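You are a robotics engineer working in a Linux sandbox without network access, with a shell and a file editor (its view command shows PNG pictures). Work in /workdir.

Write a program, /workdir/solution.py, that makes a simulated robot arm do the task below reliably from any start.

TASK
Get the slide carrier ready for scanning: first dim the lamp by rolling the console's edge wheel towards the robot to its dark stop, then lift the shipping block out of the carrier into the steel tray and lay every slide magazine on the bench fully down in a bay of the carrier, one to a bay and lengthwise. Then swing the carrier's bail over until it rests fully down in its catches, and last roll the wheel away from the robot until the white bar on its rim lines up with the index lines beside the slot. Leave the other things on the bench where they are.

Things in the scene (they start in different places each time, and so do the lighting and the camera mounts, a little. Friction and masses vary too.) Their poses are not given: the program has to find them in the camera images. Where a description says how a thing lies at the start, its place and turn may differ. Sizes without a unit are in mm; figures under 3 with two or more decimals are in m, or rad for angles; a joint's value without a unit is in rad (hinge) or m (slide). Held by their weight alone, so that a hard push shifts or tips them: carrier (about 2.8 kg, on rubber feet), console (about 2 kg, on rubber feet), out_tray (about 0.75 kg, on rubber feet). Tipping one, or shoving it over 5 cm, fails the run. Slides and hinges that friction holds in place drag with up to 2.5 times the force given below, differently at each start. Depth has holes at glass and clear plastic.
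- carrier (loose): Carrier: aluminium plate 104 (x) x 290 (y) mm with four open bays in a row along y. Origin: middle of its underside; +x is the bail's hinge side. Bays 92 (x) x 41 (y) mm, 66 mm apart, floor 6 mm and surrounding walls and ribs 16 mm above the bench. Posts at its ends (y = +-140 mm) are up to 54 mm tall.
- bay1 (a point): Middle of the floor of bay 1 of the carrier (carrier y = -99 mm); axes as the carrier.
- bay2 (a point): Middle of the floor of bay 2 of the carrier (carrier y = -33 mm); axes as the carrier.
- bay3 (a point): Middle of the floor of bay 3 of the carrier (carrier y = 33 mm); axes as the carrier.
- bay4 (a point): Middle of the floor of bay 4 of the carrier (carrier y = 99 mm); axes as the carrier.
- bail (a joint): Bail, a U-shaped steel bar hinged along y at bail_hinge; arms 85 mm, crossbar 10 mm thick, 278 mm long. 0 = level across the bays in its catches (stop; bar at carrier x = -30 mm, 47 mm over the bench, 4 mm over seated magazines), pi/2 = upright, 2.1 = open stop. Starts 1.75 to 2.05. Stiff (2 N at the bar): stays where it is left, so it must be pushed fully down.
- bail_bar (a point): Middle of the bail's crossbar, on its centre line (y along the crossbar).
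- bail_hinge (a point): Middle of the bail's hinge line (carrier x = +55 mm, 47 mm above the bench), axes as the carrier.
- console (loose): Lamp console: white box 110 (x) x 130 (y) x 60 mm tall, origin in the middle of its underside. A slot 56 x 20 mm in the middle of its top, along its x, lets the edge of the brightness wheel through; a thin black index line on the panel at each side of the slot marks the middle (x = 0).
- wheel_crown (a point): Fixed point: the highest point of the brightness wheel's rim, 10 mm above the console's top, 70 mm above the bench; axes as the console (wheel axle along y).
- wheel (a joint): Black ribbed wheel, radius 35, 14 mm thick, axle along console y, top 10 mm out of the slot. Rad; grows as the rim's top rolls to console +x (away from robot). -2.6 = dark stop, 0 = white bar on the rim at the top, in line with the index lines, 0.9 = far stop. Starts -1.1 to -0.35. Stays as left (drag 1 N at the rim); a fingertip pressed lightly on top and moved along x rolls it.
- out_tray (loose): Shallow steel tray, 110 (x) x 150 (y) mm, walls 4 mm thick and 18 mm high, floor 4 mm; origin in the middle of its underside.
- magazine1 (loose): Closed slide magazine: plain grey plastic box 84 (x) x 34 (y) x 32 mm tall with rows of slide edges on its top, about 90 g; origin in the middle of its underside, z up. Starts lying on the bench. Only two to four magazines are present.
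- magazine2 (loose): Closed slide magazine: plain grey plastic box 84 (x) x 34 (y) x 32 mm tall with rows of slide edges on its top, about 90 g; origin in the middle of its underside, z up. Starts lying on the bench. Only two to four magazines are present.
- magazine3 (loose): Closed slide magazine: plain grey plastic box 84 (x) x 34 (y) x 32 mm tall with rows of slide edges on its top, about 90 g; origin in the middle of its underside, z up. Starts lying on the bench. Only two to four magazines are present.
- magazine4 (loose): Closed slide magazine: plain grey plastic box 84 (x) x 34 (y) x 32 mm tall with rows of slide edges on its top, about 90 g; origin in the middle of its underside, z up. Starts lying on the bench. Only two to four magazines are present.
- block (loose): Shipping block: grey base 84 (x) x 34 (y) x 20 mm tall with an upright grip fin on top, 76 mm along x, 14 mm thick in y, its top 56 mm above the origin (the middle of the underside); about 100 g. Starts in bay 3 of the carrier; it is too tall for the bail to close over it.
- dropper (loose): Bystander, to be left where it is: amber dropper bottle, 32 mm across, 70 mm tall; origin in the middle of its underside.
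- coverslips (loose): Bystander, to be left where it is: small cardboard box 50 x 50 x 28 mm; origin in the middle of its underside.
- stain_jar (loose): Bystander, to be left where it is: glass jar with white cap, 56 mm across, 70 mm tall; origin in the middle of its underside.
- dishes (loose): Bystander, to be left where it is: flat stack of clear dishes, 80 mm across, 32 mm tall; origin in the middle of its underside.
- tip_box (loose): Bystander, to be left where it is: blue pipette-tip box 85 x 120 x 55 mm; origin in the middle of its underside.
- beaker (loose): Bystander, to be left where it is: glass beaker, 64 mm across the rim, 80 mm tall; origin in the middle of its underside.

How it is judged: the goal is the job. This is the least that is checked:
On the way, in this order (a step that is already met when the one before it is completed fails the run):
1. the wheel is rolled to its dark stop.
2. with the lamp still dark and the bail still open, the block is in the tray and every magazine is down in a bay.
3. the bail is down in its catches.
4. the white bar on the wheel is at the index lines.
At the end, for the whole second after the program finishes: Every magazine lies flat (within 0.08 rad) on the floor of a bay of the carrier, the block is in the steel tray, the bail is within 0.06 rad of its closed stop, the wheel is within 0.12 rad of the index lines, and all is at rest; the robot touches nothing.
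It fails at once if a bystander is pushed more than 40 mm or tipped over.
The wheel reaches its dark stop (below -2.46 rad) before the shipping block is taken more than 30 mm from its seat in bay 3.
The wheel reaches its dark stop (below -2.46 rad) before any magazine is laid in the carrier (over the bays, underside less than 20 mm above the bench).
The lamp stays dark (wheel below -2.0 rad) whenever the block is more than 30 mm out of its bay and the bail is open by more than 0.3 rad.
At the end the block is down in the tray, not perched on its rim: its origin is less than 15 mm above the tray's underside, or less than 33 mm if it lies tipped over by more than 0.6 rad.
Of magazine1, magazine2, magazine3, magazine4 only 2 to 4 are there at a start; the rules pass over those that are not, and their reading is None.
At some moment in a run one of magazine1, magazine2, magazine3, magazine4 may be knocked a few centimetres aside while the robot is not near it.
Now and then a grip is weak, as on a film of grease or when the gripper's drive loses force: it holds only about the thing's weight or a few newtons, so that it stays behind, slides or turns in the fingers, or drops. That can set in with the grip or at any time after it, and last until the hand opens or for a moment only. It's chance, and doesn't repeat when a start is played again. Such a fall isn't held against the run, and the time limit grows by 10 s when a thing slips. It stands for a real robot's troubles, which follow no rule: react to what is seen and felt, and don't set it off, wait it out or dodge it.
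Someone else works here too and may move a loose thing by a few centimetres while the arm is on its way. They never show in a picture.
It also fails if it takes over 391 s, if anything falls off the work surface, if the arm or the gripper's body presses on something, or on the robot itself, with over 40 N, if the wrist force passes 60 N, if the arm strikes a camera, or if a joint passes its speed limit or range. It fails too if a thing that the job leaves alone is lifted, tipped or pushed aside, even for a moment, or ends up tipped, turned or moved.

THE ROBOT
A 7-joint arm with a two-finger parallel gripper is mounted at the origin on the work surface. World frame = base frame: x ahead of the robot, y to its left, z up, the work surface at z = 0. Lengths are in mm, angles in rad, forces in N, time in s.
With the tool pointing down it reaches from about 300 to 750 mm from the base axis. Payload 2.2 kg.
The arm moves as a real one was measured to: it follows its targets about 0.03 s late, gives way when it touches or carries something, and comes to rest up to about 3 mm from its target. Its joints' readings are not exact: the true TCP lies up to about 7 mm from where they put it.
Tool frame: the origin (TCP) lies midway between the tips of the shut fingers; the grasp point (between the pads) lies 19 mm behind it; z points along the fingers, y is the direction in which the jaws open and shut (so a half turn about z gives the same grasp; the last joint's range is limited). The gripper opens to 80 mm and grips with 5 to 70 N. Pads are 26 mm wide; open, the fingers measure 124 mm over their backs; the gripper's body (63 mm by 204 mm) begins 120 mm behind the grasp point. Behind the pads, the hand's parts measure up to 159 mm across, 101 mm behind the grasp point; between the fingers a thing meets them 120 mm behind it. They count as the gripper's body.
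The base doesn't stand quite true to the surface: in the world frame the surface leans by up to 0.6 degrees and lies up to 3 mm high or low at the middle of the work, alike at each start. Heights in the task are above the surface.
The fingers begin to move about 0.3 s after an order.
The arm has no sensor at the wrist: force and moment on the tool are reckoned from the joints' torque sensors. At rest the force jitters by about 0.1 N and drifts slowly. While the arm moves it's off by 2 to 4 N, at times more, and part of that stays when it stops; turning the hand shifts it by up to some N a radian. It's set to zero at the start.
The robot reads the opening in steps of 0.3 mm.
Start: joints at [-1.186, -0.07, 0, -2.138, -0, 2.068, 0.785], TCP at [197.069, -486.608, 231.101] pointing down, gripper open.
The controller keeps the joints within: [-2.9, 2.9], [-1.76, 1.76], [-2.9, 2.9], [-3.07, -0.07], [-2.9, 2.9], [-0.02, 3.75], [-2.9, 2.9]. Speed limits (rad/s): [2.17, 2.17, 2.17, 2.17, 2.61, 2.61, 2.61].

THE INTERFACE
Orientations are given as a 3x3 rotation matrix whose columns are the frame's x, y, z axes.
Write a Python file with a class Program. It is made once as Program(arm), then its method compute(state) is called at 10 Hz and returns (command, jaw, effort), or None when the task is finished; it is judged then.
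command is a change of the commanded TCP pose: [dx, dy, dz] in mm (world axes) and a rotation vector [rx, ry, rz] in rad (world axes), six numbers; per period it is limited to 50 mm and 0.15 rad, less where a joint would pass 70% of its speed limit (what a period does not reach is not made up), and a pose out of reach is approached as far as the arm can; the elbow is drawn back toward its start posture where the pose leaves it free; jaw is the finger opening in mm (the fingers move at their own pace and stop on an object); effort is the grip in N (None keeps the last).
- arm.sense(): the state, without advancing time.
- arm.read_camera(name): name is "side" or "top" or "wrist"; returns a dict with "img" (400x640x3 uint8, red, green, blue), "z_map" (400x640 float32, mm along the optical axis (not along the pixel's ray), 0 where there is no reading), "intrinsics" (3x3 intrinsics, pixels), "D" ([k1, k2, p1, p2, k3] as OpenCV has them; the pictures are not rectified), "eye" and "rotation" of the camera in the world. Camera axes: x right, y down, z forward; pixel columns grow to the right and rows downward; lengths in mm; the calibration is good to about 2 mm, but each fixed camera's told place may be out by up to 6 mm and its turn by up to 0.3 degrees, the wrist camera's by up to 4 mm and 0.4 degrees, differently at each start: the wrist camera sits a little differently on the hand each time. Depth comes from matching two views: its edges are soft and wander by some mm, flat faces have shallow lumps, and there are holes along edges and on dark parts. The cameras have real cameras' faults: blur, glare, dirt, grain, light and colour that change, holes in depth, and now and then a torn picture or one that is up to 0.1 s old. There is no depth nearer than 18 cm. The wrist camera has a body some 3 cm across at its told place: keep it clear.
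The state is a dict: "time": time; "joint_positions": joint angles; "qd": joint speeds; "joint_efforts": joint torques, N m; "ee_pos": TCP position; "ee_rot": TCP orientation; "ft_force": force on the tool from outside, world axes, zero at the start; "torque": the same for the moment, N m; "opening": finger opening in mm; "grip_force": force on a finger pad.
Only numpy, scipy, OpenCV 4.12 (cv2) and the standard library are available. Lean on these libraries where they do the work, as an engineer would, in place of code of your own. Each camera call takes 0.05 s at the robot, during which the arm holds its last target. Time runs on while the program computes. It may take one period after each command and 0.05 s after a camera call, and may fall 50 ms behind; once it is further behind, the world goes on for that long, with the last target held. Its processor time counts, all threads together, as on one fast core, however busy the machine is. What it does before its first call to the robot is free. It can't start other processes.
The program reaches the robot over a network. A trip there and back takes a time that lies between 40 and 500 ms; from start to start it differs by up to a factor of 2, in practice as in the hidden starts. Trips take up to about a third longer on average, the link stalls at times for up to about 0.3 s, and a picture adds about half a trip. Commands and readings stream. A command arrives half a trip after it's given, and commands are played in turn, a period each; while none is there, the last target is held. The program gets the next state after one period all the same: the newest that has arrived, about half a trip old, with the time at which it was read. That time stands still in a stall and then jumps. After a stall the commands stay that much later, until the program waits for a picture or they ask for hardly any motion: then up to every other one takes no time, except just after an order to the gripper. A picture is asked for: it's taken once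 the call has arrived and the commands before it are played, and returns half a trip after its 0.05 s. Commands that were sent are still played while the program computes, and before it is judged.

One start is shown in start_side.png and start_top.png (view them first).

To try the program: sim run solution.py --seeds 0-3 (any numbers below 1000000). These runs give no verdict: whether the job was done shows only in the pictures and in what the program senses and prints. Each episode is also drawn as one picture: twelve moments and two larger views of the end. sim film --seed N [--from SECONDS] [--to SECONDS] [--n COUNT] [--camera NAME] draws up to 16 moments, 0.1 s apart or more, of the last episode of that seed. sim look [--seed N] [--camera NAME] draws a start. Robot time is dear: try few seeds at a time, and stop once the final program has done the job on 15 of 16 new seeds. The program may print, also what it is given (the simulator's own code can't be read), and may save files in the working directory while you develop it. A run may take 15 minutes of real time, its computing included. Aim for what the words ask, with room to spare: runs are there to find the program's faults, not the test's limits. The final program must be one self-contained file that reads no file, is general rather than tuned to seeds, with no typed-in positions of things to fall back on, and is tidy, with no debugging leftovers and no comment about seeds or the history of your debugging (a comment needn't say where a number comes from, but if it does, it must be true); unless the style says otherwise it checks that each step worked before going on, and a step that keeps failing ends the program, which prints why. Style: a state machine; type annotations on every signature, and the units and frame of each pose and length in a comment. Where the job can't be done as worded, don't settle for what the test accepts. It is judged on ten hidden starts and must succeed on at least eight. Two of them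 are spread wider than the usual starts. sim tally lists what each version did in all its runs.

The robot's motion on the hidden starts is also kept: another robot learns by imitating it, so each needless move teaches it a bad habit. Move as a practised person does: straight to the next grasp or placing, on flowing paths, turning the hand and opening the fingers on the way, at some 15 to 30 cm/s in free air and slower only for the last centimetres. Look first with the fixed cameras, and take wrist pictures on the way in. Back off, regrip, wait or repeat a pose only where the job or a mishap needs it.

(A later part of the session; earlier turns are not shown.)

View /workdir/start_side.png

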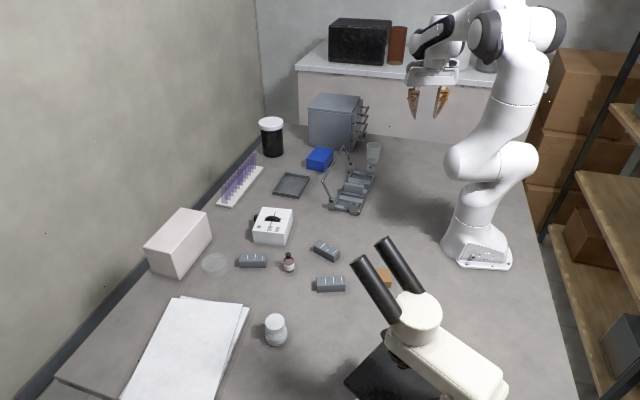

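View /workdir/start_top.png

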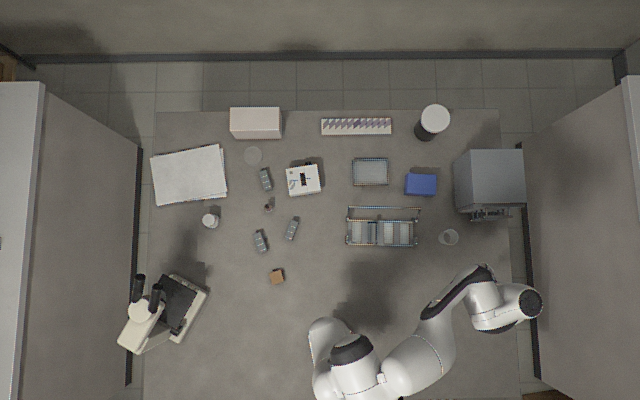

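```bash
cd /workdir && cat dev/p1_head.py dev/p3_motion.py
```

```bash
cd /workdir && cat dev/p4_prog.py
```

```bash
cd /workdir && cat dev/p2_vision.py
```

```bash
cd /workdir && cat dev/inject.py dev/logger.py dev/rep.py; ls dev; tail -n 5 dev/inj?.py; sim tally
```

```text
"""Get the slide carrier ready for scanning.

Order of work: dim the lamp, move the shipping block to the tray, lay every magazine in a bay,
close the bail, set the wheel to its index.  The fixed cameras give a rough map; each thing is
then measured with the wrist camera on the way in.

Lengths are in mm, angles in rad, forces in N and times in s.  "World" is the robot's base frame.
A "height" or "level" is measured from the bench, a "z" from the world origin.  The hand always
points down, so its pose is the TCP's world position and the yaw of the tool's x axis.
"""
from __future__ import annotations

from dataclasses import dataclass
from enum import Enum, auto
from typing import Any, Callable, Generator, NamedTuple, Optional, Sequence

import cv2
import numpy as np
from scipy import ndimage, stats
from scipy.spatial.transform import Rotation

cv2.setNumThreads(1)

Array = np.ndarray


# ---------------------------------------------------------------------------------------------
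# Geometry
# ---------------------------------------------------------------------------------------------

def turn(yaw: float) -> Array:
    """2x2 rotation by yaw."""
    return np.array([[np.cos(yaw), -np.sin(yaw)], [np.sin(yaw), np.cos(yaw)]])


def pointing_down(yaw: float) -> Array:
    """Tool orientation in the world: z down, x at the given yaw."""
    c, s = np.cos(yaw), np.sin(yaw)
    return np.array([[c, s, 0.0], [s, -c, 0.0], [0.0, 0.0, -1.0]])


def fold(yaw: float, near: float) -> float:
    """Of yaw and its half turns, the one closest to near."""
    return (yaw - near + np.pi / 2) % np.pi - np.pi / 2 + near


class Pose(NamedTuple):
    """A thing's frame on the bench: origin (mm, world) and yaw of its x axis (rad, world)."""
    x: float
    y: float
    yaw: float

    @property
    def xy(self) -> Array:
        return np.array([self.x, self.y])

    def at(self, x: float, y: float) -> Array:
        """World xy of a point given in this frame (mm)."""
        return self.xy + turn(self.yaw) @ (x, y)

    def moved(self, x: float, y: float) -> Pose:
        """This frame shifted along its own axes (mm)."""
        return Pose(*self.at(x, y), self.yaw)

    def local(self, xy: Array) -> Array:
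        """Coordinates in this frame (mm) of world points, shape (..., 2)."""
        return (xy - self.xy) @ turn(self.yaw)


def apart(a: Pose, b: Pose) -> float:
    """Distance (mm) between two origins."""
    return float(np.hypot(a.x - b.x, a.y - b.y))


def spread(pose: Pose, length: float, width: float) -> Array:
    """World xy of a 15 x 5 grid of points over a rectangle (mm) centred on pose."""
    grid = np.meshgrid(np.linspace(-length, length, 15) / 2, np.linspace(-width, width, 5) / 2)
    return pose.xy + np.stack(grid, axis=-1).reshape(-1, 2) @ turn(pose.yaw).T


class Box(NamedTuple):
    """An upright box standing on the bench: middle, size and top height (mm, thing's frame)."""
    x: float
    y: float
    length: float
    width: float
    top: float

    def distance(self, local: Array) -> Array:
        """Distance (mm) from the outline to points in the thing's frame; negative inside."""
        gap = np.abs(local - (self.x, self.y)) - (self.length / 2, self.width / 2)
        return np.linalg.norm(np.maximum(gap, 0), axis=-1) + np.minimum(gap.max(axis=-1), 0)


# Shapes: mm, each in the thing's own frame, heights above the bench.
BAY_Y = (-99.0, -33.0, 33.0, 99.0)
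BLOCK_BAY = 2
BAY_FLOOR, BAY_RIM = 6.0, 16.0
CARRIER_PLATE = Box(0, 0, 104, 272, BAY_FLOOR)
CARRIER = ([CARRIER_PLATE]
           + [Box(x, 0, 6, 272, BAY_RIM) for x in (-49, 49)]
           + [Box(0, y, 104, 25, BAY_RIM) for y in (-66, 0, 66)]
           + [Box(0, y, 104, 16.5, BAY_RIM) for y in (-127.75, 127.75)])
HINGE_X, HINGE_HEIGHT, BAIL_ARM, BAR_RADIUS, BAIL_HALF_SPAN = 55.0, 47.0, 85.0, 5.0, 146.0
OPEN_STOP = 2.1      # rad, bail
CARRIER_SURROUND = Box(8, 0, 120, 2 * BAIL_HALF_SPAN, 54)      # plate and posts
CARRIER_POSTS = [Box(x, y, length, 16, 54) for x, length in ((-30, 34), (58, 30)) for y in (-140, 140)]
BAIL_SWEEP = Box(80, 0, 40, 2 * BAIL_HALF_SPAN, 137)          # where the open bail can be
TRAY_FLOOR, TRAY_RIM = 4.0, 18.0
TRAY_PLATE = Box(0, 0, 110, 150, TRAY_FLOOR)
TRAY = ([TRAY_PLATE]
        + [Box(x, 0, 4, 150, TRAY_RIM) for x in (-53, 53)]
        + [Box(0, y, 110, 4, TRAY_RIM) for y in (-73, 73)])
CONSOLE = Box(0, 0, 110, 130, 60)
WHEEL_RADIUS, WHEEL_AXLE = 35.0, 35.0
MAGAZINE = Box(0, 0, 84, 34, 32)
BLOCK_BASE, BLOCK_FIN = Box(0, 0, 84, 34, 20), Box(0, 0, 76, 14, 56)
CLUTTER = 80.0             # the tallest of the other things on the bench

# Fingers (mm, tool frame): wedges that end in an edge along x.
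PAD_HALF, BODY_HALF = 13.0, 32.0     # half widths along x of a pad and of the gripper's body
FINGER_TAPER = 0.48        # thickness gained per mm behind the tip, along the pad
FINGER_THICKNESS = 22.0    # at the end of the pad
REACH = (270.0, 810.0)     # mm from the base axis: where things to be handled are looked for


# ---------------------------------------------------------------------------------------------
# Planning
# ---------------------------------------------------------------------------------------------

PERIOD = 0.1                                     # s
CRUISE, APPROACH, CREEP = 280.0, 170.0, 45.0     # mm/s: free air, near things, last centimetre
ACCELERATION = 650.0                             # mm/s^2
TURN_RATE = 1.0                                  # rad/s
MARGIN = 12.0                                    # mm kept clear above things
BULK = 54.0                                      # mm, radius around the TCP kept clear of the bail


class Leg(NamedTuple):
    """A stretch of path: its end (mm, world), top speed (mm/s) and corner rounding there (mm)."""
    end: Array
    speed: float
    rounding: float = 0.0


def leg(xy: Array, z: float, speed: float, rounding: float = 0.0) -> Leg:
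    """A leg to world xy and z (mm)."""
    return Leg(np.array([xy[0], xy[1], z]), speed, rounding)


def trajectory(start: Array, legs: Sequence[Leg], least_time: float) -> Array:
    """TCP positions (mm, world), one per period, along the legs from rest to rest."""
    stops = [Leg(start, 0.0)]
    for item in legs:
        if np.linalg.norm(item.end - stops[-1].end) > 0.3:
            stops.append(item)
    if len(stops) == 1:
        return np.tile(start, (1 + int(least_time / PERIOD), 1))
    points, limits = [start], [stops[1].speed]
    for before, here, after in zip(stops, stops[1:], stops[2:] + [None]):
        if after is None or here.rounding == 0:
            points.append(here.end)
            limits.append(here.speed)
            continue
        back, ahead = before.end - here.end, after.end - here.end
        room = min(here.rounding, np.linalg.norm(points[-1] - here.end),
                   np.linalg.norm(ahead) * (0.5 if after.rounding else 1.0))
        for t in np.linspace(0, 1, 25):
            points.append(here.end + room * ((1 - t) ** 2 * back / np.linalg.norm(back)
                                             + t ** 2 * ahead / np.linalg.norm(ahead)))
            limits.append(here.speed if t <= 0.5 else after.speed)
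    knots = np.r_[0, np.cumsum(np.linalg.norm(np.diff(points, axis=0), axis=1) + 1e-9)]
    along, step = np.linspace(0, knots[-1], int(knots[-1]) + 4, retstep=True)
    path = np.stack([np.interp(along, knots, axis) for axis in np.transpose(points)], axis=1)
    bend = ndimage.uniform_filter1d(np.linalg.norm(np.diff(path, 2, axis=0), axis=1), 3) / step ** 2
    square = np.array(limits)[np.searchsorted(knots, along - 1e-9)] ** 2
    square[1:-1] = np.minimum(square[1:-1], 1.5 * ACCELERATION / (bend + 1e-9))
    square[[0, -1]] = 0
    ramp = 2 * ACCELERATION * along
    square = np.minimum(np.minimum.accumulate(square - ramp) + ramp,
                        np.minimum.accumulate((square + ramp)[::-1])[::-1] - ramp)
    speed = np.sqrt(np.maximum(square, 0))
    times = np.r_[0, np.cumsum(2 * step / (speed[:-1] + speed[1:]))]
    ticks = np.linspace(0, times[-1], 1 + int(np.ceil(max(times[-1], least_time) / PERIOD)))
    ticks = np.r_[ticks, ticks[-1]]
    samples = np.stack([np.interp(ticks, times, axis) for axis in path.T], axis=1)
    return (samples[:-1] + samples[1:]) / 2


def near_bail(carrier: Pose, xy: Array) -> Array:
    """Whether a hand at world xy could touch the open bail unless it is above it."""
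    return BAIL_SWEEP.distance(carrier.local(xy)) < BULK


def past_bail(carrier: Pose, start: Array, goal: Array, hang: float) -> list[Leg]:
    """Legs between start and goal (mm, world) that keep the hand and its load off the open bail.

    They lead round the front if that is enough, and else over the top.
    """
    line = np.linspace(start, goal, 80)
    over = BAIL_SWEEP.top + MARGIN + hang
    blocked = near_bail(carrier, line[:, :2]) & (line[:, 2] < over - 1)
    if not blocked.any():
        return []
    for y in (170, -170, 215, -215):
        corner = carrier.at(-12, y)
        if not any(near_bail(carrier, np.linspace(end[:2], corner, 60)).any() for end in (start, goal)):
            return [leg(corner, max(start[2], goal[2]), CRUISE, 60)]
    crossing = line[near_bail(carrier, line[:, :2])]
    return [leg(point, max(point[2], over), CRUISE, 35) for point in crossing[[0, -1]]]


class Grasp(NamedTuple):
    """Where to close the fingers: TCP pose, TCP height (mm) and the opening (mm) on the way in."""
    pose: Pose
    level: float
    opening: float


def plan_grasp(lump: Lump, depth: float, others: Array) -> Grasp:
    """The most central grasp, up to depth (mm) below the top, that keeps clear of other things.

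    others holds (world x, world y, height) in mm.
    """
    local = np.c_[lump.pose.local(others[:, :2]), others[:, 2]]
    local = local[(np.abs(local[:, 0]) < 70) & (np.abs(local[:, 1]) < 100)
                  & ((np.abs(local[:, 1]) > lump.width / 2 + 2) | (local[:, 2] > CLUTTER + 5))]
    rated = []
    for shift in (0, -8, 8, -16, 16, -24, 22):
        for play in (18, 12, 7):
            for higher in (0, 5):
                level, opening = lump.top - depth + higher, min(lump.width + play, 80)
                x, y, above = (local[local[:, 2] > level - 3] - (3 + shift, 0, level)).T
                thickness = np.minimum(FINGER_TAPER * above, FINGER_THICKNESS + (above - 45) / 4)
                gaps = np.maximum(np.abs(x) - np.where(above < 110, PAD_HALF, BODY_HALF),
                                  np.abs(y) - opening / 2 - thickness)
                clearance = np.sort(np.r_[gaps, np.full(5, 8.0)])[4]
                rated.append((clearance - 0.12 * abs(shift) + 0.1 * play - 0.3 * higher,
                              Grasp(lump.pose.moved(3 + shift, 0), level, opening)))
    return max(rated)[1]


def plan_roll(lump: Lump, side: float, bench: float) -> list[Leg]:
    """Legs that tip a box a quarter turn towards side (+1 or -1, its y) with the shut fingers.

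    They press on the middle of its top and follow that point round the edge it turns on.
    """
    radius = np.hypot(lump.width / 2, lump.top)
    lean = np.arctan2(lump.width / 2, lump.top)
    arc = [leg(lump.pose.at(0, side * (lump.width / 2 + (radius - 2.5) * np.sin(angle))),
               bench + (radius - 2.5) * np.cos(angle), CREEP)
           for angle in np.linspace(-lean, 1.05 - lean, 9)]
    return ([leg(lump.pose.xy, bench + CLUTTER + MARGIN, APPROACH, 12),
             leg(lump.pose.xy, bench + lump.top + 8, APPROACH)] + arc)


TIP_FLAT = 10.5        # mm either side of the TCP over which the shut fingers' edge is straight
STROKE = 36.0          # mm of rim rolled by one stroke at most
# How deep (mm) the arm is aimed into the wheel; its give turns each mm into about 1.5 N.  The light
# press rolls it cleanly, the firm one makes a skid at the stop plain to feel.
LIGHT, FIRM = 4.5, 7.0
UNFELT_ROLL = 1.1      # mm the rim moves away from the robot, unseen by the joints, in each stroke
CROWN = WHEEL_AXLE + WHEEL_RADIUS


def on_rim(console: Pose, bench: float, roll: float, press: float) -> Array:
    """TCP target (mm, world) that presses the rim, roll mm on from the middle of the fingers' edge.

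    The straight edge rolls over the crown; beyond it the edge's corner follows the rim down.
    """
    flat = np.clip(roll, -TIP_FLAT, TIP_FLAT)
    angle, radius = (roll - flat) / WHEEL_RADIUS, WHEEL_RADIUS - press
    return np.array([*console.at(flat + radius * np.sin(angle), 0),
                     bench + WHEEL_AXLE + radius * np.cos(angle)])


def rim_angle(x: Array) -> Array:
    """Angle (rad) from the crown at which the fingers touch the rim with the TCP at console x (mm)."""
    return np.arcsin(np.clip((x - np.clip(x, -TIP_FLAT, TIP_FLAT)) / WHEEL_RADIUS, -1, 1))


class Stroke(NamedTuple):
    """What one stroke on the wheel felt like."""
    rolled: float      # mm of rim that passed under the fingers, + away from the robot
    drag: float        # N against the fingers over the last part
    lag: float         # mm by which the arm was held back at the end
    crown: float       # mm, the TCP's height while it was on the crown


def feel_stroke(states: Sequence[dict[str, Any]], console: Pose, bench: float,
                target: Array, direction: float) -> Optional[Stroke]:
    """Read a stroke to target (mm, world) from its states; None if it ended off the wheel."""
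    places = np.array([state["ee_pos"] for state in states])
    forces = np.array([state["ft_force"] for state in states])
    pressing = np.array([state["grip_force"] > 1.0 for state in states])
    if not pressing[-1] or pressing.all():
        return None
    landing = np.flatnonzero(~pressing)[-1] + 1
    forces = forces[landing:] - np.median(forces[max(landing - 7, 0):landing], axis=0)
    x, height = console.local(places[landing:, :2])[:, 0], places[landing:, 2] - bench
    angle = rim_angle(x)
    roll = np.clip(x, -TIP_FLAT, TIP_FLAT) + WHEEL_RADIUS * angle
    along = (forces[:, :2] @ turn(console.yaw))[:, 0] * np.cos(angle) - forces[:, 2] * np.sin(angle)
    if not (angle == 0).any() or abs(height[angle == 0].max() - CROWN) > 7:
        return None
    return Stroke(rolled=float(roll[-1] - roll[0]) + UNFELT_ROLL,
                  drag=float(np.median(-direction * along[np.abs(roll - roll[-1]) < 16])),
                  lag=float(direction * (console.local(target[:2])[0] - x[-1])),
                  crown=float(np.median(height[angle == 0])))


def bar_place(angle: float) -> tuple[float, float]:
    """Carrier x and height (mm) of the bail's bar at a bail angle."""
    return HINGE_X - BAIL_ARM * np.cos(angle), HINGE_HEIGHT + BAIL_ARM * np.sin(angle)


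def open_bail_points(carrier: Pose) -> Array:
    """(world x, world y, height) in mm of points where the open bail's arms and bar can be."""
    points = []
    for angle in (1.75, 1.9, 2.05):
        x, height = bar_place(angle)
        corners = [(HINGE_X, -BAIL_HALF_SPAN, HINGE_HEIGHT), (x, -BAIL_HALF_SPAN, height),
                   (x, BAIL_HALF_SPAN, height), (HINGE_X, BAIL_HALF_SPAN, HINGE_HEIGHT)]
        points += [np.linspace(a, b, 60) for a, b in zip(corners, corners[1:])]
    local = np.vstack(points)
    return np.c_[carrier.xy + local[:, :2] @ turn(carrier.yaw).T, local[:, 2]]


def bail_sweep(carrier: Pose, bench: float, angle: float) -> list[Leg]:
    """Legs that push the bail over with the side of the shut fingers and down with their tips."""
    def beside(at: float, gap: float, up: float, speed: float, rounding: float = 0.0) -> Leg:
        x, height = bar_place(at)
        return leg(carrier.at(x + gap, 0), bench + height + up, speed, rounding)

    side, change = PAD_HALF + BAR_RADIUS, 0.72
    legs = []
    if angle > change + 0.15:
        legs += [leg(carrier.at(bar_place(angle)[0] + side + 14, 0),
                     bench + BAIL_SWEEP.top + MARGIN, APPROACH, 16),
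                 beside(angle, side + 12, -14, APPROACH, 10)]
        legs += [beside(at, side, -14, 110 if at < angle - 0.1 else 60, 4)
                 for at in np.linspace(angle, change, 12)]
        legs += [beside(change, side + 5, 20, APPROACH, 14)]
        angle = change
    legs += [beside(angle, 0, 20, APPROACH, 10)]
    legs += [beside(at, 0, BAR_RADIUS, 80, 4) for at in np.linspace(angle, 0.1, 6)]
    return legs + [beside(0, 0, BAR_RADIUS - 7, CREEP)]
```

```text
# ---------------------------------------------------------------------------------------------
# The robot
# ---------------------------------------------------------------------------------------------

Motion = Generator[Array, None, Any]     # yields one command per period and returns a result
GRIP = 35.0                              # N


@dataclass
class LoadLost(Exception):
    """The thing held left the fingers with the TCP at this pose (world)."""
    where: Pose


class Robot:
    """Follows paths, works the gripper and takes pictures."""

    def __init__(self, arm: Any) -> None:
        self.arm = arm
        self.state: dict[str, Any] = arm.sense()
        self.felt: list[dict[str, Any]] = []                  # the states since it was last cleared
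        self.pos = np.array(self.state["ee_pos"], float)      # commanded TCP, mm, world
        self.rot = np.array(self.state["ee_rot"], float)      # commanded orientation, world
        self.jaw = 80.0                                       # commanded opening, mm
        self.holding: Optional[float] = None                  # width of the thing held, mm
        self.mount_place, self.mount_turn = np.zeros(3), np.eye(3)    # told camera pose, tool frame
        self.mount_error = np.zeros(3)                        # mm, tool frame

    @property
    def yaw(self) -> float:
        return float(np.arctan2(self.rot[1, 0], self.rot[0, 0]))

    def update(self, state: dict[str, Any]) -> None:
        """Take in a new state."""
        if state["time"] > self.state["time"]:
            self.felt.append(state)
        self.state = state

    def mind_load(self, command: Array) -> Motion:
        """If the fingers have closed on nothing, brake from the last command and raise LoadLost."""
        if self.holding is None or self.state["opening"] > self.holding - 7:
            return
        where = Pose(*self.state["ee_pos"][:2], self.yaw)
        self.holding = None
        for slowing in (0.7, 0.4, 0.15) if command.any() else ():
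            yield self.step(self.pos + slowing * command[:3], self.yaw + slowing * command[5])
        raise LoadLost(where)

    def step(self, pos: Array, yaw: float) -> Array:
        """The command that takes the commanded pose to pos (mm, world) and yaw."""
        rot = pointing_down(yaw)
        command = np.r_[pos - self.pos, Rotation.from_matrix(rot @ self.rot.T).as_rotvec()]
        self.pos, self.rot = np.array(pos), rot
        return command

    def follow(self, legs: Sequence[Leg], yaw: Optional[float] = None, jaw: Optional[float] = None,
               lead: float = 0.0, tail: float = 0.0) -> Motion:
        """Move along the legs; brake if the load is lost.

        The hand turns to yaw and the fingers go to jaw (mm) on the way, but not within lead mm of
        the start or tail mm of the end.
        """
        first_yaw = self.yaw
        swing = 0.0 if yaw is None else yaw - first_yaw
        least_time = 0.0
        for _ in range(4):
            path = trajectory(self.pos, legs, least_time)
            free = ((np.linalg.norm(path - self.pos, axis=1) >= lead)
                    & (np.linalg.norm(path - path[-1], axis=1) >= tail))
            free |= not free.any()
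            shortfall = 1.5 * abs(swing) / TURN_RATE / (free.sum() * PERIOD)
            if shortfall <= 1:
                break
            least_time = len(path) * PERIOD * shortfall
        share = np.cumsum(free) / free.sum()
        yaws = first_yaw + swing * share ** 2 * (3 - 2 * share)
        command = np.zeros(6)
        for pos, heading, clear in zip(path, yaws, free):
            yield from self.mind_load(command)
            if jaw is not None and clear:
                self.jaw = jaw
            command = self.step(pos, heading)
            yield command

    def wait(self, done: Callable[[], bool], limit: float) -> Motion:
        """Hold still until done() or for limit seconds."""
        for _ in range(round(limit / PERIOD)):
            if done():
                return
            yield np.zeros(6)

    def settle(self) -> Motion:
        """Hold still until the readings show the arm at its target, or stopped short of it."""
        since = self.state["time"]

        def arrived() -> bool:
            before, now = self.felt[-2:]
            speed = np.linalg.norm(now["ee_pos"] - before["ee_pos"]) / (now["time"] - before["time"])
            return (np.linalg.norm(now["ee_pos"] - self.pos) < 3 and speed < 30
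                    or now["time"] > since + 0.25 and speed < 6)

        yield from self.wait(lambda: len(self.felt) > 1 and arrived(), 1.5)
        yield from self.mind_load(np.zeros(6))

    def grip(self, width: float) -> Motion:
        """Close the fingers; returns whether they hold something about width mm wide."""
        self.jaw = 0.0
        self.felt.clear()

        def stopped() -> bool:
            return self.state["opening"] < width - 10 or (
                len(self.felt) > 3 and self.felt[-1]["grip_force"] > 0.2
                and abs(self.felt[-1]["opening"] - self.felt[-2]["opening"]) < 1)

        yield from self.wait(stopped, 2.0)
        if abs(self.state["opening"] - width) < 8:
            self.holding = self.state["opening"]
        return self.holding is not None

    def release(self, opening: float, pause: float = 0.4) -> Motion:
        """Open the fingers to opening (mm); they have let go 0.4 s later."""
        self.jaw, self.holding = opening, None
        yield from self.wait(lambda: False, pause)

    def fixed_views(self, names: Sequence[str] = ("top", "side")) -> list[View]:
        """Pictures from the fixed cameras."""
        return [View(self.arm.read_camera(name), np.zeros(3), 6.0) for name in names]

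    def calibrate(self) -> bool:
        """Find the wrist camera's true place from the open fingers, at rest; whether it worked."""
        view = View(self.arm.read_camera("wrist"), np.zeros(3), 2.0)
        tcp, tool = self.state["ee_pos"], self.state["ee_rot"]
        self.mount_place, self.mount_turn = (view.eye - tcp) @ tool, tool.T @ view.rot
        error = mount_error(view, tcp, tool, min(self.state["opening"], 80.0))
        if error is not None:
            self.mount_error = error
        return error is not None

    def wrist_view(self) -> View:
        """A wrist picture, taken at rest.  Later moves count from where the arm really stands."""
        shot = self.arm.read_camera("wrist")
        self.rot = shot["rotation"] @ self.mount_turn.T
        self.pos = shot["eye"] - self.rot @ self.mount_place
        return View(shot, self.rot @ self.mount_error, 2.0)


# ---------------------------------------------------------------------------------------------
# The job
# ---------------------------------------------------------------------------------------------

class State(Enum):
    SURVEY = auto()
    DIM_LAMP = auto()
    PICK_BLOCK = auto()
    STOW_BLOCK = auto()
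    PICK_MAGAZINE = auto()
    SEAT_MAGAZINE = auto()
    CHECK_LOAD = auto()
    CLOSE_BAIL = auto()
    SET_WHEEL = auto()
    DONE = auto()


@dataclass
class Setback(Exception):
    """A step did not work: why, and the state from which to try again."""
    reason: str
    resume: State


MAX_SETBACKS = 8                              # per state
DARK_STOP = -2.6                              # rad, wheel
MAGAZINE_BITE, BLOCK_BITE = 18.0, 26.0        # mm of the thing's height between the fingers
LOOK_HEIGHT = CLUTTER + MARGIN + MAGAZINE.top - MAGAZINE_BITE     # mm, TCP above the bench
SEARCH_HEIGHT = BAIL_SWEEP.top + MARGIN + 4                       # mm, for a wider picture


class Program:
    """The state machine: each state is a generator of commands that returns the next state."""

    def __init__(self, arm: Any) -> None:
        self.robot = Robot(arm)
        # What is known of the scene; poses are in the world frame.
        self.console: Pose
        self.carrier: Pose
        self.blocks: list[Pose] = []           # where to look for the block, likeliest first
        self.block_stowed = False
        self.trays: list[Pose] = []            # likeliest first
        self.magazines: list[Pose] = []        # still to be loaded, in this order
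        self.false_leads: list[Pose] = []      # where a magazine was looked for in vain
        self.seated: set[int] = set()          # bays that are loaded
        self.magazine_count = 2                # there are at least this many
        self.bail = OPEN_STOP                  # rad, as last seen
        self.carrier_z = self.console_z = 0.0  # mm, world z of the bench under each
        self.wheel = DARK_STOP                 # rad, best guess once the lamp is dimmed
        self.free_lag: Optional[float] = None  # mm, Stroke.lag while the wheel turns freely
        self.surplus = 2.7                     # mm a stroke rolls beyond its length, as the arm sags
        # The load in the fingers (mm, tool frame): x of its middle and z of its underside.
        self.ahead, self.hang = 0.0, 0.0
        self.snagged = False                   # this load has already been stopped above a bay
        self.roll_side = 0                     # +1 or -1 while a tipped magazine is being rolled
        self.commands = self.run()

    def compute(self, state: dict[str, Any]) -> Optional[tuple[Array, float, float]]:
        self.robot.update(state)
        command = next(self.commands, None)
        return None if command is None else (command, self.robot.jaw, GRIP)

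    def run(self) -> Motion:
        handlers: dict[State, Callable[[], Motion]] = {
            State.SURVEY: self.survey, State.DIM_LAMP: self.dim_lamp,
            State.PICK_BLOCK: self.pick_block, State.STOW_BLOCK: self.stow_block,
            State.PICK_MAGAZINE: self.pick_magazine, State.SEAT_MAGAZINE: self.seat_magazine,
            State.CHECK_LOAD: self.check_load, State.CLOSE_BAIL: self.close_bail,
            State.SET_WHEEL: self.set_wheel}
        setbacks = dict.fromkeys(State, 0)
        state = State.SURVEY
        while state is not State.DONE:
            try:
                state = yield from handlers[state]()
            except Setback as setback:
                setbacks[state] += 1
                print(f"{self.robot.state['time']:.1f} s, {state.name}: {setback.reason}")
                if setbacks[state] >= MAX_SETBACKS:
                    print(f"Giving up: {state.name} keeps failing ({setback.reason}).")
                    return
                state = setback.resume
        print(f"{self.robot.state['time']:.1f} s: done, {len(self.seated)} magazines loaded.")

    # Getting about

    def look_from(self, place: Pose, height: float, jaw: Optional[float] = None) -> Motion:
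        """Rise clear, fly to the TCP pose and height (mm) and return a wrist picture from there."""
        robot = self.robot
        hang = self.hang if robot.holding is not None else 0.0
        bail_is_up = self.bail > 0.3
        xy = place.xy * min(1.0, 735.0 / np.linalg.norm(place.xy))
        if bail_is_up and near_bail(self.carrier, xy):
            height = max(height, BAIL_SWEEP.top + MARGIN + hang)
        start, goal = robot.pos.copy(), np.array([*xy, height])
        start[2] = max(start[2], min(height, max(LOOK_HEIGHT, CLUTTER + MARGIN + hang)))
        legs = past_bail(self.carrier, start, goal, hang) if bail_is_up else []
        legs = [Leg(start, CRUISE, 35)] + legs + [Leg(goal, CRUISE)]
        yield from robot.follow(legs, place.yaw, jaw, lead=min(35.0, start[2] - robot.pos[2]))
        yield np.zeros(6)
        return robot.wrist_view()

    def lower_to(self, place: Pose, z: float, creep: float, clear: float) -> Motion:
        """Line up over the TCP pose above world z = clear, then go down to z (mm).

        The last creep mm are taken slowly.
        """
        robot = self.robot
        room = max(robot.pos[2] - clear, 0.0)
        sink = min(0.5 * np.linalg.norm(place.xy - robot.pos[:2]), 0.4 * room)
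        legs = [leg(place.xy, robot.pos[2] - sink, APPROACH, max(room - sink, 15.0)),
                leg(place.xy, z + creep, APPROACH), leg(place.xy, z, CREEP)]
        yield from robot.follow(legs, place.yaw, tail=min(clear, robot.pos[2] - 20) - z)

    def facing(self, pose: Pose) -> Pose:
        """The pose or its half turn: the one nearer the carrier's yaw that the wrist can reach."""
        return pose._replace(yaw=fold(pose.yaw, max(self.carrier.yaw, np.arctan2(pose.y, pose.x) - 0.3)))

    # Finding and taking things

    def fixtures(self) -> list[tuple[Pose, Box]]:
        """The shapes that are where they belong."""
        on_carrier = ([CARRIER_PLATE._replace(top=BAY_RIM)] + CARRIER_POSTS
                      + [Box(70, y, 40, 12, BAIL_SWEEP.top) for y in (-140, 140)]
                      + [Box(0, BAY_Y[bay], 90, 39, BAY_FLOOR + MAGAZINE.top) for bay in self.seated])
        tray = TRAY_PLATE._replace(top=CLUTTER if self.block_stowed else TRAY_RIM - 3)
        return ([(self.carrier, box) for box in on_carrier]
                + [(self.console, CONSOLE._replace(top=CROWN)), (self.trays[0], tray)])

    def surroundings(self, view: View) -> tuple[Array, Array]:
        """Seen surfaces, and all that the fingers must miss: (world x, world y, height) in mm."""
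        robot = self.robot
        fingers = finger_mask(view, robot.pos, robot.rot, robot.state["opening"])
        surfaces = surface_points(view, fingers)
        glass = glass_points(view, fingers)
        glass = glass[~near_bail(self.carrier, glass[:, :2])]
        return surfaces, np.vstack([surfaces, glass, open_bail_points(self.carrier)])

    def loose_magazines(self, surfaces: Array) -> list[Lump]:
        """Magazines among the surface points that lie anywhere but in their bays, level or not."""
        return [lump for lump in find_lumps(surfaces, self.fixtures(), MAGAZINE_BITE)
                if 24 < lump.width < 42 and lump.top > MAGAZINE.top - 4]

    def take(self, view: View, lump: Lump, bite: float, others: Array, tall: float) -> Motion:
        """Grasp a thing that is tall mm high; returns whether it is held."""
        robot = self.robot
        lump = lump._replace(pose=self.facing(lump.pose))
        grasp = plan_grasp(lump, bite, others)
        z = view.bench_z(grasp.pose.xy) + grasp.level
        robot.jaw = grasp.opening
        yield from self.lower_to(grasp.pose, z, 8, clear=max(70.0, lump.top + 10))
        held = yield from robot.grip(lump.width)
        short = robot.state["ee_pos"][2] - z
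        if not held or short > 6:
            yield from robot.release(grasp.opening)
            return False
        self.ahead = float(grasp.pose.local(lump.pose.xy)[0])
        self.hang = tall - (lump.top - grasp.level) + short
        self.snagged = False
        return True

    def let_go(self, play: float) -> Motion:
        """Open the fingers by play (mm) and meanwhile see if a waiting magazine has been moved."""
        robot = self.robot
        yield from robot.release(min(robot.holding + play, 80.0), 0.2 if self.magazines else 0.4)
< truncated lines 311-329 >
        robot.jaw = 0.0
        yield from robot.follow(plan_roll(lump._replace(pose=pose), self.roll_side, view.bench_z(pose.xy)),
                                pose.yaw, tail=50.0)
        self.magazines.insert(0, pose.moved(0, self.roll_side * MAGAZINE.width))

    def refind_carrier(self, view: View, resume: State) -> None:
        """Measure the carrier in a wrist picture that ought to show it."""
        carrier = find_carrier(view, self.carrier)
        if carrier is None:
            self.carrier = spot_carrier(*self.robot.fixed_views(["top"])) or self.carrier
            raise Setback("the carrier is not where it was seen", resume)
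        self.carrier, self.carrier_z = carrier, view.bench_z(carrier.xy)

    # Working the wheel

    def look_at_wheel(self, resume: State) -> Motion:
        """Fly to the console, measure it and return the picture."""
        expected = self.console
        view = yield from self.look_from(expected.moved(-24, 0), 130.0, jaw=0.0)
        found = find_box(view, [CONSOLE], expected.xy, 80.0, expected.yaw + np.arange(-0.4, 0.41, 0.08))
        if not found:
            self.console = spot_console(*self.robot.fixed_views(["top"])) or expected
            raise Setback("the console is not where it was seen", resume)
        self.console, self.console_z = found[0], view.bench_z(found[0].xy)
        if apart(self.console, expected) > 35:
            raise Setback("the console has been moved", resume)
        return view

    def stroke(self, length: float, press: float, resume: State) -> Motion:
        """Roll the rim by length (mm, + is away from the robot); returns the Stroke.

        The fingers land on the straight part of their edge, as a corner would catch in the ribs.
        """
        robot, console, bench = self.robot, self.console, self.console_z
        rolls = np.linspace(0, length, 9) - np.clip(length / 2, -TIP_FLAT, TIP_FLAT)
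        points = [on_rim(console, bench, roll, press) for roll in rolls]
        hover = bench + CROWN + 11
        legs = [leg(robot.pos, max(robot.pos[2], hover), APPROACH, 9), leg(points[0], hover, APPROACH, 7)]
        robot.felt.clear()
        yield from robot.follow(legs + [Leg(point, 55.0) for point in points], console.yaw)
        yield from robot.settle()
        felt = feel_stroke(robot.felt, console, bench, points[-1], np.copysign(1, length))
        if felt is None:
            robot.mount_error[2] += 2.0      # reach a little deeper next time
            raise Setback("the fingers missed the wheel", resume)
        # The crown's known height tells how far off the wrist camera's heights are.
        self.console_z += felt.crown - CROWN
        robot.mount_error[2] -= felt.crown - CROWN
        return felt

    # States

    def survey(self) -> Motion:
        """Map the bench with the fixed cameras and calibrate the wrist camera."""
        yield from ()
        views = self.robot.fixed_views()
        if not self.robot.calibrate():
            raise Setback("the fingers are not clear in the wrist picture", State.SURVEY)
        console, carrier = spot_console(views[0]), spot_carrier(views[0])
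        if console is None or carrier is None:
            raise Setback("the console or the carrier is not to be seen", State.SURVEY)
        self.console, self.carrier = console, carrier
        self.blocks = [carrier.moved(0, BAY_Y[BLOCK_BAY])]
        self.trays = spot_trays(views, carrier)
        self.magazines = spot_magazines(views, carrier, console)
        if not self.trays or not self.magazines:
            raise Setback("the tray or the magazines are not to be seen", State.SURVEY)
        return State.DIM_LAMP

    def dim_lamp(self) -> Motion:
        """Roll the wheel towards the robot until the fingers are felt to skid on it."""
        yield from self.look_at_wheel(State.DIM_LAMP)
        for count in range(1, 6):
            # The first stroke is firm too, as the camera's heights are yet to be checked by touch.
            felt = yield from self.stroke(-STROKE, LIGHT if count == 2 else FIRM, State.DIM_LAMP)
            # The very first stroke cannot reach the stop, so it shows what free rolling feels like.
            # Three reach it from any start; before that the skid must be beyond doubt.
            if self.free_lag is None:
                self.free_lag = felt.lag
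            held_back = felt.lag - self.free_lag
            if held_back > 3.5 and felt.drag > 2 or count > 2 and (held_back > 2 or felt.drag > 3.5):
                return State.PICK_BLOCK
        raise Setback("the wheel's dark stop was not felt", State.DIM_LAMP)

    def pick_block(self) -> Motion:
        """Grasp the block: in its bay by the fin, or however it lies after a fall."""
        expected = self.blocks[0]
        in_bay = np.linalg.norm(expected.xy - self.carrier.at(0, BAY_Y[BLOCK_BAY])) < 10
        view = yield from self.look_from(expected.moved(-30, 0), 110.0 if in_bay else SEARCH_HEIGHT,
                                         jaw=32.0 if in_bay else 80.0)
        if in_bay:
            self.refind_carrier(view, State.PICK_BLOCK)
        else:
            self.carrier = find_carrier(view, self.carrier) or self.carrier
            self.trays[0] = find_tray(view, self.trays[0]) or self.trays[0]
        surfaces, others = self.surroundings(view)
        lumps = [lump for lump in find_lumps(surfaces, self.fixtures(), BLOCK_BITE)
                 if lump.width < 22 or not has_slide_edges(view, lump.pose, lump.top)]
        if not lumps:
            self.blocks = self.blocks[1:] + [self.carrier, self.facing(self.trays[0])]
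            raise Setback("the block is not in sight", State.PICK_BLOCK)
        lump = min(lumps, key=lambda item: apart(item.pose, expected))
        self.blocks = [self.facing(lump.pose)]
        tall = BLOCK_FIN.top if lump.top > BLOCK_FIN.top - 6 else BLOCK_BASE.width
        if (TRAY_PLATE.distance(self.trays[0].local(lump.pose.xy)) < -15
                and lump.top < TRAY_FLOOR + tall + 4):
            self.block_stowed = True
            return State.PICK_MAGAZINE
        if not (yield from self.take(view, lump, BLOCK_BITE, others, tall)):
            raise Setback("the fingers did not get the block", State.PICK_BLOCK)
        return State.STOW_BLOCK

    def stow_block(self) -> Motion:
        """Carry the block over the bail and set it down in the tray."""
        robot = self.robot
        try:
            view = yield from self.look_from(self.facing(self.trays[0]).moved(-15, 0),
                                             BAIL_SWEEP.top + MARGIN + self.hang)
            tray = find_tray(view, self.trays[0])
            if tray is None:
                self.trays = self.trays[1:] + self.trays[:1]
                raise Setback("the tray is not where it was seen", State.STOW_BLOCK)
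            self.trays = [self.facing(tray)]
            z = view.bench_z(tray.xy) + TRAY_FLOOR + self.hang
            yield from self.lower_to(self.trays[0].moved(-self.ahead, 0), z - 2, 14,
                                     clear=BAIL_SWEEP.top + self.hang - 15)
            yield from robot.settle()
        except LoadLost as lost:
            self.blocks = [lost.where, lost.where.moved(-70, 0)]
            raise Setback("the block slipped out of the fingers", State.PICK_BLOCK) from lost
        short = robot.state["ee_pos"][2] - z
        yield from self.let_go(14)
        if short > 6:
            self.blocks = self.trays[:1]
            raise Setback("the block touched down early", State.PICK_BLOCK)
        self.block_stowed = True
        return State.PICK_MAGAZINE

    def pick_magazine(self) -> Motion:
        """Grasp the next loose magazine."""
        if not self.magazines or len(self.seated) == len(BAY_Y):
            return State.CHECK_LOAD
        expected = self.facing(self.magazines.pop(0))
        at_carrier = CARRIER_PLATE.distance(self.carrier.local(expected.xy)) < 30
        view = yield from self.look_from(expected.moved(-25, 0),
                                         SEARCH_HEIGHT if at_carrier else LOOK_HEIGHT, jaw=52.0)
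        if at_carrier and (carrier := find_carrier(view, self.carrier)):
            self.carrier = carrier
            if landed := read_bays(view, carrier)[0] - self.seated:
                self.seated |= landed
                return State.PICK_MAGAZINE
        surfaces, others = self.surroundings(view)
        lumps = [Lump(pose, MAGAZINE.width, MAGAZINE.top)
                 for pose in find_box(view, [MAGAZINE], expected.xy, 85.0, ANY_YAW[::2])
                 if CARRIER_PLATE.distance(self.carrier.local(pose.xy)) > 10]
        lumps += [lump for lump in self.loose_magazines(surfaces)
                  if all(apart(lump.pose, other.pose) > 20 for other in lumps)]
        if not lumps:
            self.false_leads.append(expected)
            raise Setback("no magazine where one was expected", State.PICK_MAGAZINE)
        lump = min(lumps, key=lambda item: apart(item.pose, expected))
        self.magazines = [pose for pose in self.magazines if apart(pose, lump.pose) > 25]
        if apart(lump.pose, expected) > 55:
            self.magazines.insert(0, lump.pose)
            raise Setback("the magazine lies too far aside to judge the grasp", State.PICK_MAGAZINE)
        if not has_slide_edges(view, lump.pose, lump.top):
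            yield from self.roll_over(view, lump, others)
            raise Setback("the magazine had tipped over", State.PICK_MAGAZINE)
        self.roll_side = 0
        if not (yield from self.take(view, lump, MAGAZINE_BITE, others, MAGAZINE.top)):
            self.magazines.insert(0, lump.pose)
            raise Setback("the fingers did not get the magazine", State.PICK_MAGAZINE)
        self.magazine_count = max(self.magazine_count, len(self.seated) + 1)
        return State.SEAT_MAGAZINE

    def seat_magazine(self) -> Motion:
        """Carry the magazine to the nearest free bay and lay it down on the floor."""
        robot = self.robot
        bay = min(set(range(len(BAY_Y))) - self.seated,
                  key=lambda i: np.linalg.norm(self.carrier.at(0, BAY_Y[i]) - robot.pos[:2]))
        try:
            view = yield from self.look_from(self.carrier.moved(-32, BAY_Y[bay]),
                                             CLUTTER + MARGIN + self.hang)
            self.refind_carrier(view, State.SEAT_MAGAZINE)
            seen = held_magazine(view, robot.pos, robot.rot)
            if seen and (abs(seen[0] - self.ahead) > 2 or abs(seen[1] - self.hang) > 3):
                self.ahead, self.hang = seen      # it has slid or turned in the fingers
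            place = self.carrier.moved(-self.ahead, BAY_Y[bay])
            z = view.bench_z(place.xy) + BAY_FLOOR + self.hang
            yield from self.lower_to(place, z - 2, 16, clear=58.0 + self.hang)
            yield from robot.settle()
        except LoadLost as lost:
            self.magazines.insert(0, lost.where)
            raise Setback("the magazine slipped out of the fingers", State.PICK_MAGAZINE) from lost
        stopped_short = robot.state["ee_pos"][2] - z > 4
        if stopped_short and not self.snagged:
            self.snagged = True
            raise Setback("the magazine was stopped above the bay's floor", State.SEAT_MAGAZINE)
        yield from self.let_go(8)
        if stopped_short:
            self.magazines.insert(0, place)
            raise Setback("the magazine was stopped again and needs a fresh look", State.PICK_MAGAZINE)
        self.seated.add(bay)
        return State.PICK_MAGAZINE

    def check_load(self) -> Motion:
        """See that every magazine is fully down in a bay and that none is left on the bench."""
        view = yield from self.look_from(self.carrier, SEARCH_HEIGHT, jaw=0.0)
        self.refind_carrier(view, State.CHECK_LOAD)
        self.seated, empty = read_bays(view, self.carrier)
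        self.magazines = [lump.pose for lump in self.loose_magazines(self.surroundings(view)[0])]
        if not self.magazines and len(self.seated) < len(BAY_Y):
            self.magazines = [
                pose for pose in spot_magazines(self.robot.fixed_views(), self.carrier, self.console)
                if TRAY_PLATE.distance(self.trays[0].local(pose.xy)) > 10
                and sum(apart(pose, lead) < 25 for lead in self.false_leads) < 2]
        if self.magazines and len(self.seated) < len(BAY_Y):
            raise Setback("a magazine is still loose", State.PICK_MAGAZINE)
        if unclear := set(range(len(BAY_Y))) - self.seated - empty:
            self.magazines = [self.carrier.moved(0, BAY_Y[min(unclear)])]
            raise Setback("a bay is neither empty nor properly loaded", State.PICK_MAGAZINE)
        if len(self.seated) < self.magazine_count:
            raise Setback("a magazine is missing", State.CHECK_LOAD)
        self.bail = bail_angle(view, self.carrier) or OPEN_STOP
        return State.CLOSE_BAIL

    def close_bail(self) -> Motion:
        """Swing the bail over and feel that it is down in its catches."""
        robot = self.robot
        yield from robot.follow(bail_sweep(self.carrier, self.carrier_z, self.bail), self.carrier.yaw)
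        yield from robot.settle()
        above = robot.state["ee_pos"][2] - (self.carrier_z + HINGE_HEIGHT + BAR_RADIUS)
        if above < 1.0 and robot.state["grip_force"] > 1.0:
            self.bail = 0.0
            return State.SET_WHEEL
        view = yield from self.look_from(self.carrier, SEARCH_HEIGHT)
        self.carrier = find_carrier(view, self.carrier) or self.carrier
        angle = bail_angle(view, self.carrier)
        self.bail = OPEN_STOP if angle is None else angle
        if self.bail < 0.025:
            return State.SET_WHEEL
        raise Setback("the bail is not down in its catches", State.CLOSE_BAIL)

    def set_wheel(self) -> Motion:
        """Roll the wheel away from the robot until the white bar is seen at the index lines."""
        strokes = 0
        for _ in range(4):
            view = yield from self.look_at_wheel(State.SET_WHEEL)
            if self.wheel > -1.0:
                angle = white_bar_angle(view, self.console)
                if angle is None:
                    angle = -0.8                  # out of sight means still short
                elif abs(angle) < 0.06:
                    return State.DONE
                elif strokes:
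                    self.surplus += np.clip((angle - self.wheel) * WHEEL_RADIUS / strokes, -2, 2)
                self.wheel = angle
            strokes = int(np.ceil(abs(self.wheel) * WHEEL_RADIUS / STROKE))
            for left in range(strokes, 0, -1):
                length = -self.wheel * WHEEL_RADIUS / left - self.surplus
                felt = yield from self.stroke(length, LIGHT, State.SET_WHEEL)
                self.wheel += felt.rolled / WHEEL_RADIUS
                self.surplus = felt.rolled - length
        raise Setback("the white bar does not come to the index lines", State.SET_WHEEL)
```

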